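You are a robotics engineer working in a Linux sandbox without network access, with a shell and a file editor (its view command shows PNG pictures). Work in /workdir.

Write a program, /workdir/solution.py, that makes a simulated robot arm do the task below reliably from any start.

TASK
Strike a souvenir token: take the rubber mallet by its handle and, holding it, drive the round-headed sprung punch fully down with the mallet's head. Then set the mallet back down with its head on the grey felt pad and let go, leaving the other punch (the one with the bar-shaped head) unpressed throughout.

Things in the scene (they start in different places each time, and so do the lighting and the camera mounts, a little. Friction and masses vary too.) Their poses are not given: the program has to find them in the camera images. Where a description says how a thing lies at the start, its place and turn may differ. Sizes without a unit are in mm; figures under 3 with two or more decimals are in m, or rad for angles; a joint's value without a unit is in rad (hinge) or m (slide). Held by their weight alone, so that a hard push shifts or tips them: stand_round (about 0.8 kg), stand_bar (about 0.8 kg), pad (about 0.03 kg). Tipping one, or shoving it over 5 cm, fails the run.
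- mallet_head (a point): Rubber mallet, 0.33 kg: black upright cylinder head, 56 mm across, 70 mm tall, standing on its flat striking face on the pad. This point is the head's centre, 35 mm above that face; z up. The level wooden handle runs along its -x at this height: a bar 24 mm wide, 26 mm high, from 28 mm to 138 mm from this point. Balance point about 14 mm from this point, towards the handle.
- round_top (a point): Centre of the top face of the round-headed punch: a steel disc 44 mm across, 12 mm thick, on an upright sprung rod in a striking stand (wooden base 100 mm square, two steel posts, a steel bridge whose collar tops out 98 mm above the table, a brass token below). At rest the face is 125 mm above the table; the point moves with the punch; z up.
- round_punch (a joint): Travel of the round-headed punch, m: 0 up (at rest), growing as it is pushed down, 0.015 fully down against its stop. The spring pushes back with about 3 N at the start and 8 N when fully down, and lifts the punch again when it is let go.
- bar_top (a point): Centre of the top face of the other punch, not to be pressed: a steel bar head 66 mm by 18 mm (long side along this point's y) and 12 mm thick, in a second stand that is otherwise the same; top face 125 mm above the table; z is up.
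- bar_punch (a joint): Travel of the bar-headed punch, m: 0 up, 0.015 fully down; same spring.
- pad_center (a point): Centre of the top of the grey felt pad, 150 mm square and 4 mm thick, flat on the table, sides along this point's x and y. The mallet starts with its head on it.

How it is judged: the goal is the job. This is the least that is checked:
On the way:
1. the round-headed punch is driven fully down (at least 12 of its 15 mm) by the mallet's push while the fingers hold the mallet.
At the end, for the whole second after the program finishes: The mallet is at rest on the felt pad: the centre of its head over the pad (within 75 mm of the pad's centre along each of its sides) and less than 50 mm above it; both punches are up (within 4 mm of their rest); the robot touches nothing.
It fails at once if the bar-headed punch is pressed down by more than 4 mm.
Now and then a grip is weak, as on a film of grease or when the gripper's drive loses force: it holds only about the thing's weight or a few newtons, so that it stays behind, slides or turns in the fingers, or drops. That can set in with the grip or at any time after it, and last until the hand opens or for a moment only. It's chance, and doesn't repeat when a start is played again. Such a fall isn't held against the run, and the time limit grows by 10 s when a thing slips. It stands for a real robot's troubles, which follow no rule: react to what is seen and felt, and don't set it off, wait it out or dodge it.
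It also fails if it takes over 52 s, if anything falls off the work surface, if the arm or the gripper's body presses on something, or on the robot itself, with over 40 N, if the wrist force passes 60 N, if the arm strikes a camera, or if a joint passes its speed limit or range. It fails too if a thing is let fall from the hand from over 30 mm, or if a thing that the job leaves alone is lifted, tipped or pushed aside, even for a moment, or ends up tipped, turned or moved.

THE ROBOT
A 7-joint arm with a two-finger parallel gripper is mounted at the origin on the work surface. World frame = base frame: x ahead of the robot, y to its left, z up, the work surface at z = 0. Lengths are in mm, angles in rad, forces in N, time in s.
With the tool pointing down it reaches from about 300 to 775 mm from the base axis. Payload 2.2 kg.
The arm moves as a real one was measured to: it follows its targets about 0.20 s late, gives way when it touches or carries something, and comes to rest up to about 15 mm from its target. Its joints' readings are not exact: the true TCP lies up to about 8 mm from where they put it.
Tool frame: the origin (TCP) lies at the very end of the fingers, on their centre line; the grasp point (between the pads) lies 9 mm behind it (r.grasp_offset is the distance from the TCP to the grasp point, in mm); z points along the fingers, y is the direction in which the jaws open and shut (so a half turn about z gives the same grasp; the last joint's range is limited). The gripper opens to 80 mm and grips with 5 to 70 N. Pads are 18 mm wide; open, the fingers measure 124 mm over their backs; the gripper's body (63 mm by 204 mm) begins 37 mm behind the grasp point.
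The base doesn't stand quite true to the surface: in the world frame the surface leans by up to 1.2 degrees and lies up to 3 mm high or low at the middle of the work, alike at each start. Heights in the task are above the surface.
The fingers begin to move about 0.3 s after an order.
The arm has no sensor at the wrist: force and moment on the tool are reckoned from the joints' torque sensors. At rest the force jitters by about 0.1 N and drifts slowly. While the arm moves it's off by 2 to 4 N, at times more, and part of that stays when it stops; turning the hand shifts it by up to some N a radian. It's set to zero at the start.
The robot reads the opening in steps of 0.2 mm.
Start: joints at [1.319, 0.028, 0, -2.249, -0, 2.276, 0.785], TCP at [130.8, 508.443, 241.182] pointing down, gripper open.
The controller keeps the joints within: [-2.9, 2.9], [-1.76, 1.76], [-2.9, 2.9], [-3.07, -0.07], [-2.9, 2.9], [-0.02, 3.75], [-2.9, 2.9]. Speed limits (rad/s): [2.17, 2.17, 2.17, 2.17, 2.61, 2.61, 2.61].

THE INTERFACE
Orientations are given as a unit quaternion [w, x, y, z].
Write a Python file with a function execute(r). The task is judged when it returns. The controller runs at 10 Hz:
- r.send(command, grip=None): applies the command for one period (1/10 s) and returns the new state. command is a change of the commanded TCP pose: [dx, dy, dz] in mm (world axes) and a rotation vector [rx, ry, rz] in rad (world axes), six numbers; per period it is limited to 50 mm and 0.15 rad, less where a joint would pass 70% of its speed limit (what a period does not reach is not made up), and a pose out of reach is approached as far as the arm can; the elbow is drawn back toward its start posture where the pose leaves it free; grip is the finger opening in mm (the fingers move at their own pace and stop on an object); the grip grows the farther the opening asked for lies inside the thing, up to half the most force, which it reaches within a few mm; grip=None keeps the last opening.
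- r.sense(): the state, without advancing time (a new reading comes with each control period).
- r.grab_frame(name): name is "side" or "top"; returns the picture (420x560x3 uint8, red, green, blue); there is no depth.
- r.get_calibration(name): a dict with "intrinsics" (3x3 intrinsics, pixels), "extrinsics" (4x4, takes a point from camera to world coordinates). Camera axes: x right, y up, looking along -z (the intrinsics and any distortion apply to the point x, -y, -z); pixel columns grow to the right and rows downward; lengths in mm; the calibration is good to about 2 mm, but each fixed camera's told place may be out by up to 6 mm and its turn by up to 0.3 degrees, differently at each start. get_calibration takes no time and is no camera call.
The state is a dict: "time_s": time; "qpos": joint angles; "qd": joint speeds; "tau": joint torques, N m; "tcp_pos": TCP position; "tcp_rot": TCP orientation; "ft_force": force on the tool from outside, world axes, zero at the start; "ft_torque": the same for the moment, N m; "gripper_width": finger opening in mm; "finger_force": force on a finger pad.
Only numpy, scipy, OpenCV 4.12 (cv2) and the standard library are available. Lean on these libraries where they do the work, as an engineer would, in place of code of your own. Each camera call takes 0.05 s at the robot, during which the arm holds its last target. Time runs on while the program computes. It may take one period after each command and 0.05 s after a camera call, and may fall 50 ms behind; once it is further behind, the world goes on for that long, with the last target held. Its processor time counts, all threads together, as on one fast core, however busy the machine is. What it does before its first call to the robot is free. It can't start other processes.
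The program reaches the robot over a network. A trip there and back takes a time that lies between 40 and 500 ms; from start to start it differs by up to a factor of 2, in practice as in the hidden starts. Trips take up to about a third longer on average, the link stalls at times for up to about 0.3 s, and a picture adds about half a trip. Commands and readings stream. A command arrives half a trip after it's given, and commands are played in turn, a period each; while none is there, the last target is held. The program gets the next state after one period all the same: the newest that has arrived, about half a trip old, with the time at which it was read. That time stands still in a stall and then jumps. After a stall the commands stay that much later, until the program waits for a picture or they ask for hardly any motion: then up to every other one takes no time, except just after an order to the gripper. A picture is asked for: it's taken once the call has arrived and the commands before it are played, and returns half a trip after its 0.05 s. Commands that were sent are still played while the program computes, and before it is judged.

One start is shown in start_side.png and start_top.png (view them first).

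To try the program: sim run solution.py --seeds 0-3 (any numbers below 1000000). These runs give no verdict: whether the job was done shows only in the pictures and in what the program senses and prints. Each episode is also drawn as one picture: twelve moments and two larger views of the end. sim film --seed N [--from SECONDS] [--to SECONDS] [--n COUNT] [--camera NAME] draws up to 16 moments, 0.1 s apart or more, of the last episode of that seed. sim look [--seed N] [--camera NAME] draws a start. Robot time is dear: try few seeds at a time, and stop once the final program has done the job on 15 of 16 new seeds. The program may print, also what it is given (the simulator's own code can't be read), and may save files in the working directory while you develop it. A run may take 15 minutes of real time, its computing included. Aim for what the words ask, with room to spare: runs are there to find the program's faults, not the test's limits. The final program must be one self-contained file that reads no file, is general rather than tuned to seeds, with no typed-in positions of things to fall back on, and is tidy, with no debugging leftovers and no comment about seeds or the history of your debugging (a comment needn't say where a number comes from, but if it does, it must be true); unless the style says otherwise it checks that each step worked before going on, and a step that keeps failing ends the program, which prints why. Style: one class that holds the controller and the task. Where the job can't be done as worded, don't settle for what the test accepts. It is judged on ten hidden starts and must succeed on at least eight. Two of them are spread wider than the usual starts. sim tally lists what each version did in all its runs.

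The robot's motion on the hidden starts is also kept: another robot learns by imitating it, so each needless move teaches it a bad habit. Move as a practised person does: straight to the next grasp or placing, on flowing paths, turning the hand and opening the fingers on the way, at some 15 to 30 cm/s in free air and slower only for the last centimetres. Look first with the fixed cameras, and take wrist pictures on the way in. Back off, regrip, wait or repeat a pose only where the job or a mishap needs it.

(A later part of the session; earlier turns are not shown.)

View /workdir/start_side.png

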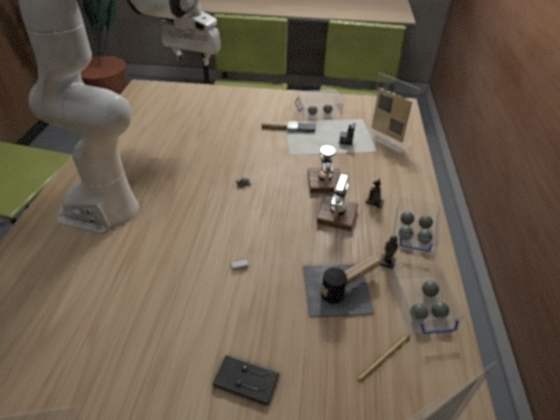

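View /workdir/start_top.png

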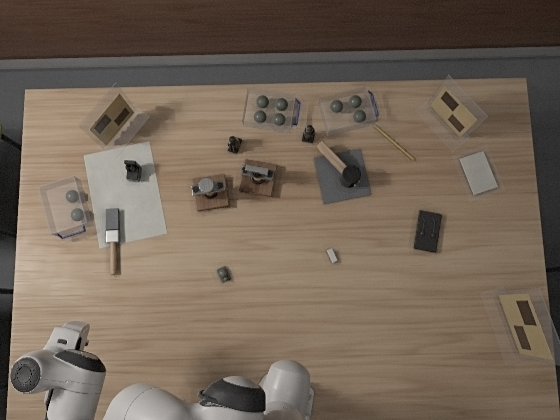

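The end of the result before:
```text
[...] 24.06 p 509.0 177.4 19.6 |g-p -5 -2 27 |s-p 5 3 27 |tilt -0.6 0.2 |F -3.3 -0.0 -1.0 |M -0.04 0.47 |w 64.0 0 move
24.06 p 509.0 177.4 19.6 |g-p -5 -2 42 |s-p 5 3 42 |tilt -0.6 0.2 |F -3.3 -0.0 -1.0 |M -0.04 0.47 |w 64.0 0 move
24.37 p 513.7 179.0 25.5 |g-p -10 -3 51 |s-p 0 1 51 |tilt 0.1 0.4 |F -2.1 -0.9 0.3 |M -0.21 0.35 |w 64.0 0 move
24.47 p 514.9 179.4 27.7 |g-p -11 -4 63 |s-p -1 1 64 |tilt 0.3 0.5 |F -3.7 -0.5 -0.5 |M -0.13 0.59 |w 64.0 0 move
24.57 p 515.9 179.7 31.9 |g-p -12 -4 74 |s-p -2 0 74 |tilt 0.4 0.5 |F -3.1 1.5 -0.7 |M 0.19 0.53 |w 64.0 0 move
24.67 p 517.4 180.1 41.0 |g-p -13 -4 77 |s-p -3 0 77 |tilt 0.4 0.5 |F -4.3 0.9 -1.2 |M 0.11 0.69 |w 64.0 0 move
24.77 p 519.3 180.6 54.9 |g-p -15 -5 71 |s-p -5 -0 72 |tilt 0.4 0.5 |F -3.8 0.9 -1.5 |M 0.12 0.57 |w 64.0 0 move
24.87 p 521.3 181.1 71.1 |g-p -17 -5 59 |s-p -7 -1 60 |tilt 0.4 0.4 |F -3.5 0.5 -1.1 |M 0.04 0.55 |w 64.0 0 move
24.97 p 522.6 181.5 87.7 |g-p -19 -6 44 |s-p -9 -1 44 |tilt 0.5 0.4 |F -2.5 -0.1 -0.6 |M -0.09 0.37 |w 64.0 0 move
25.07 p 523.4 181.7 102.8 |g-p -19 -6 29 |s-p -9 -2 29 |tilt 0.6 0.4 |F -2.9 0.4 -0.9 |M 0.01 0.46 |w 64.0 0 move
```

View /workdir/pics/film_25_0.png

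```bash
cd /workdir; python3 - <<'E'
import pickle,cv2,numpy as np
d=pickle.load(open('logs/s0.pkl','rb'))
fr=d['frames'][2:]
cv2.imwrite('z.png',np.vstack([np.hstack([cv2.resize(f[80:280,180:400,::-1],None,fx=3,fy=3,interpolation=2) for n,t,f in fr if n==c]) for c in('top','side')]))
# torque residual
from scipy.spatial.transform import Rotation as R
r=d['rows'];F=np.array([x['ft_force'] for x in r]);M=np.array([x['ft_torque'] for x in r]);t=np.array([x['time_s'] for x in r])
Rm=R.from_quat([x['tcp_rot'] for x in r],scalar_first=True); Ft=Rm.inv().apply(F);Mt=Rm.inv().apply(M)
k=t<8; c=np.linalg.lstsq(np.c_[Ft[k,0],np.ones(k.sum())],Mt[k,1])[0];print(c)
res=Mt[:,1]-c[0]*Ft[:,0]
print(' '.join(f'{a:.1f}:{b:.2f}' for a,b in zip(t[::2],res[::2])))
E
```

View /workdir/z.png

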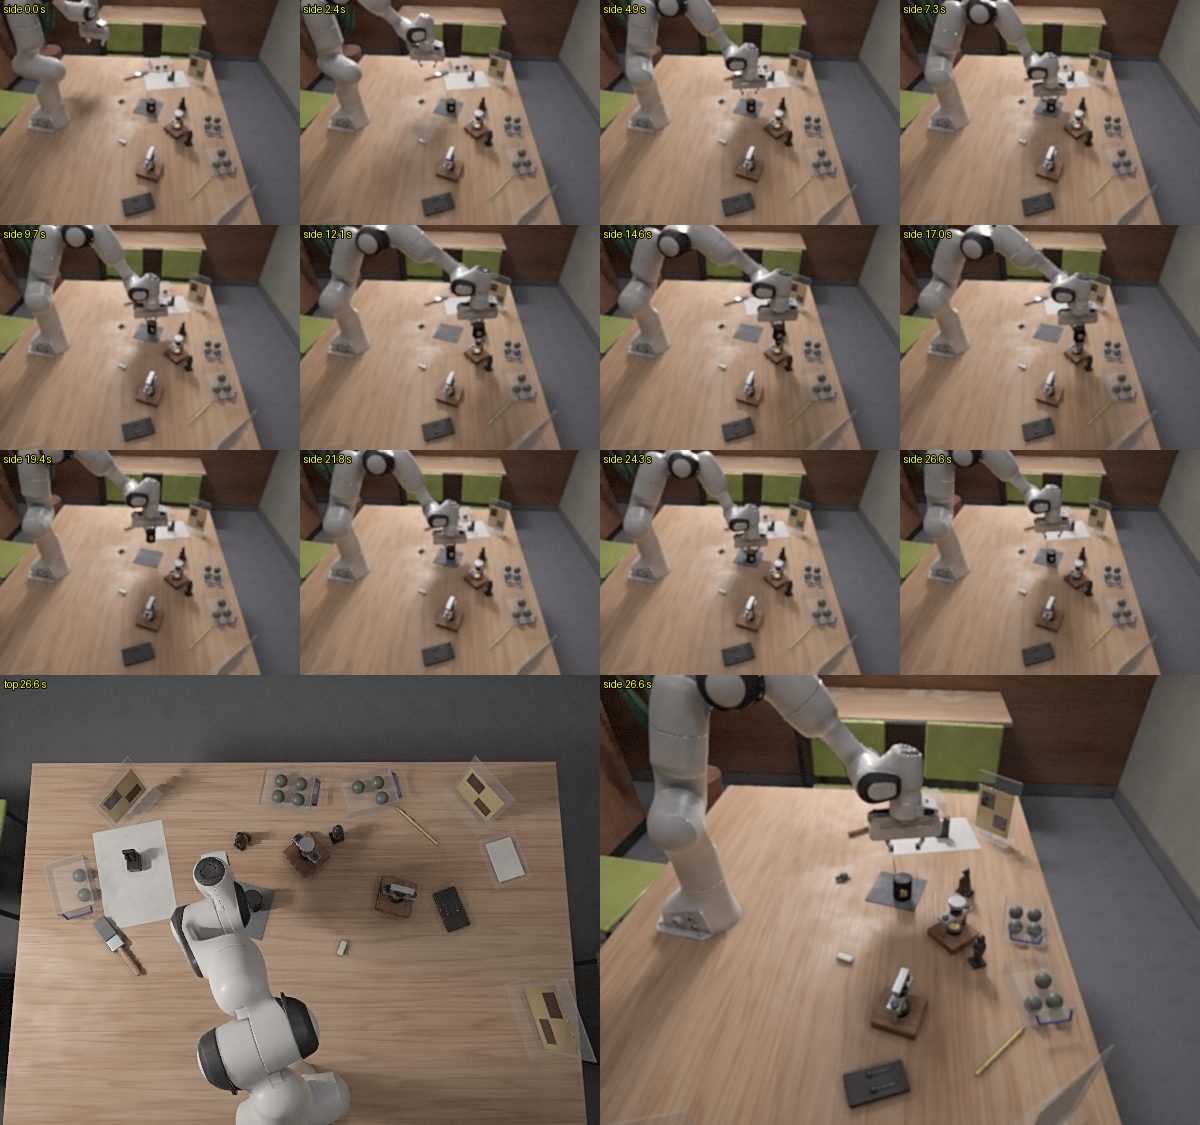

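```text
[ 0.15440538 -0.01706774]
0.8:-0.00 1.0:-0.01 1.2:0.01 1.4:-0.01 1.6:0.01 1.8:0.02 2.0:-0.01 2.2:-0.00 2.4:-0.00 2.6:-0.00 2.8:-0.01 3.0:0.04 3.2:0.04 3.4:-0.00 3.6:-0.01 3.8:-0.01 4.0:-0.02 4.2:-0.01 4.4:-0.03 4.6:-0.03 4.8:-0.04 5.0:-0.04 5.2:-0.04 5.4:-0.05 5.6:-0.06 5.8:-0.03 6.0:-0.04 6.2:-0.04 6.4:-0.03 6.6:-0.03 6.8:-0.02 7.0:-0.02 7.2:-0.01 7.7:-0.02 7.9:-0.02 8.1:-0.02 8.3:-0.02 8.5:-0.04 8.7:-0.03 8.9:-0.04 9.1:-0.06 9.3:-0.03 9.4:0.14 9.7:0.09 9.9:0.11 10.1:0.12 10.3:0.07 10.5:0.10 10.7:0.14 10.9:0.15 11.1:0.14 11.3:0.17 11.5:0.14 11.7:0.14 11.9:0.12 12.1:0.12 12.3:0.11 12.5:0.11 12.7:0.11 12.9:0.12 13.4:0.10 13.6:0.09 13.8:0.10 14.0:0.12 14.2:0.11 14.4:0.09 14.6:-0.13 14.8:-0.17 15.0:-0.23 15.2:-0.29 15.4:-0.31 15.6:-0.35 15.8:-0.37 16.0:-0.37 16.2:-0.33 16.4:-0.30 17.0:-0.31 17.2:-0.31 17.4:-0.27 17.6:-0.09 17.8:0.06 18.0:0.09 18.2:0.07 18.4:0.10 18.6:0.04 18.8:0.08 19.0:0.02 19.2:0.07 19.4:0.07 19.6:0.13 19.8:0.11 20.0:0.15 20.2:0.13 20.4:0.10 20.6:0.09 20.8:0.09 21.0:0.10 21.2:0.11 21.4:0.14 21.6:0.10 21.8:0.11 22.0:0.13 22.2:0.12 22.4:0.12 22.6:0.01 22.8:-0.15 23.0:-0.17 23.2:-0.04 23.4:-0.03 23.6:-0.03 23.8:-0.04 24.0:-0.05 24.1:-0.04 24.4:-0.06 24.6:-0.02 24.8:-0.02 25.0:-0.07
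```

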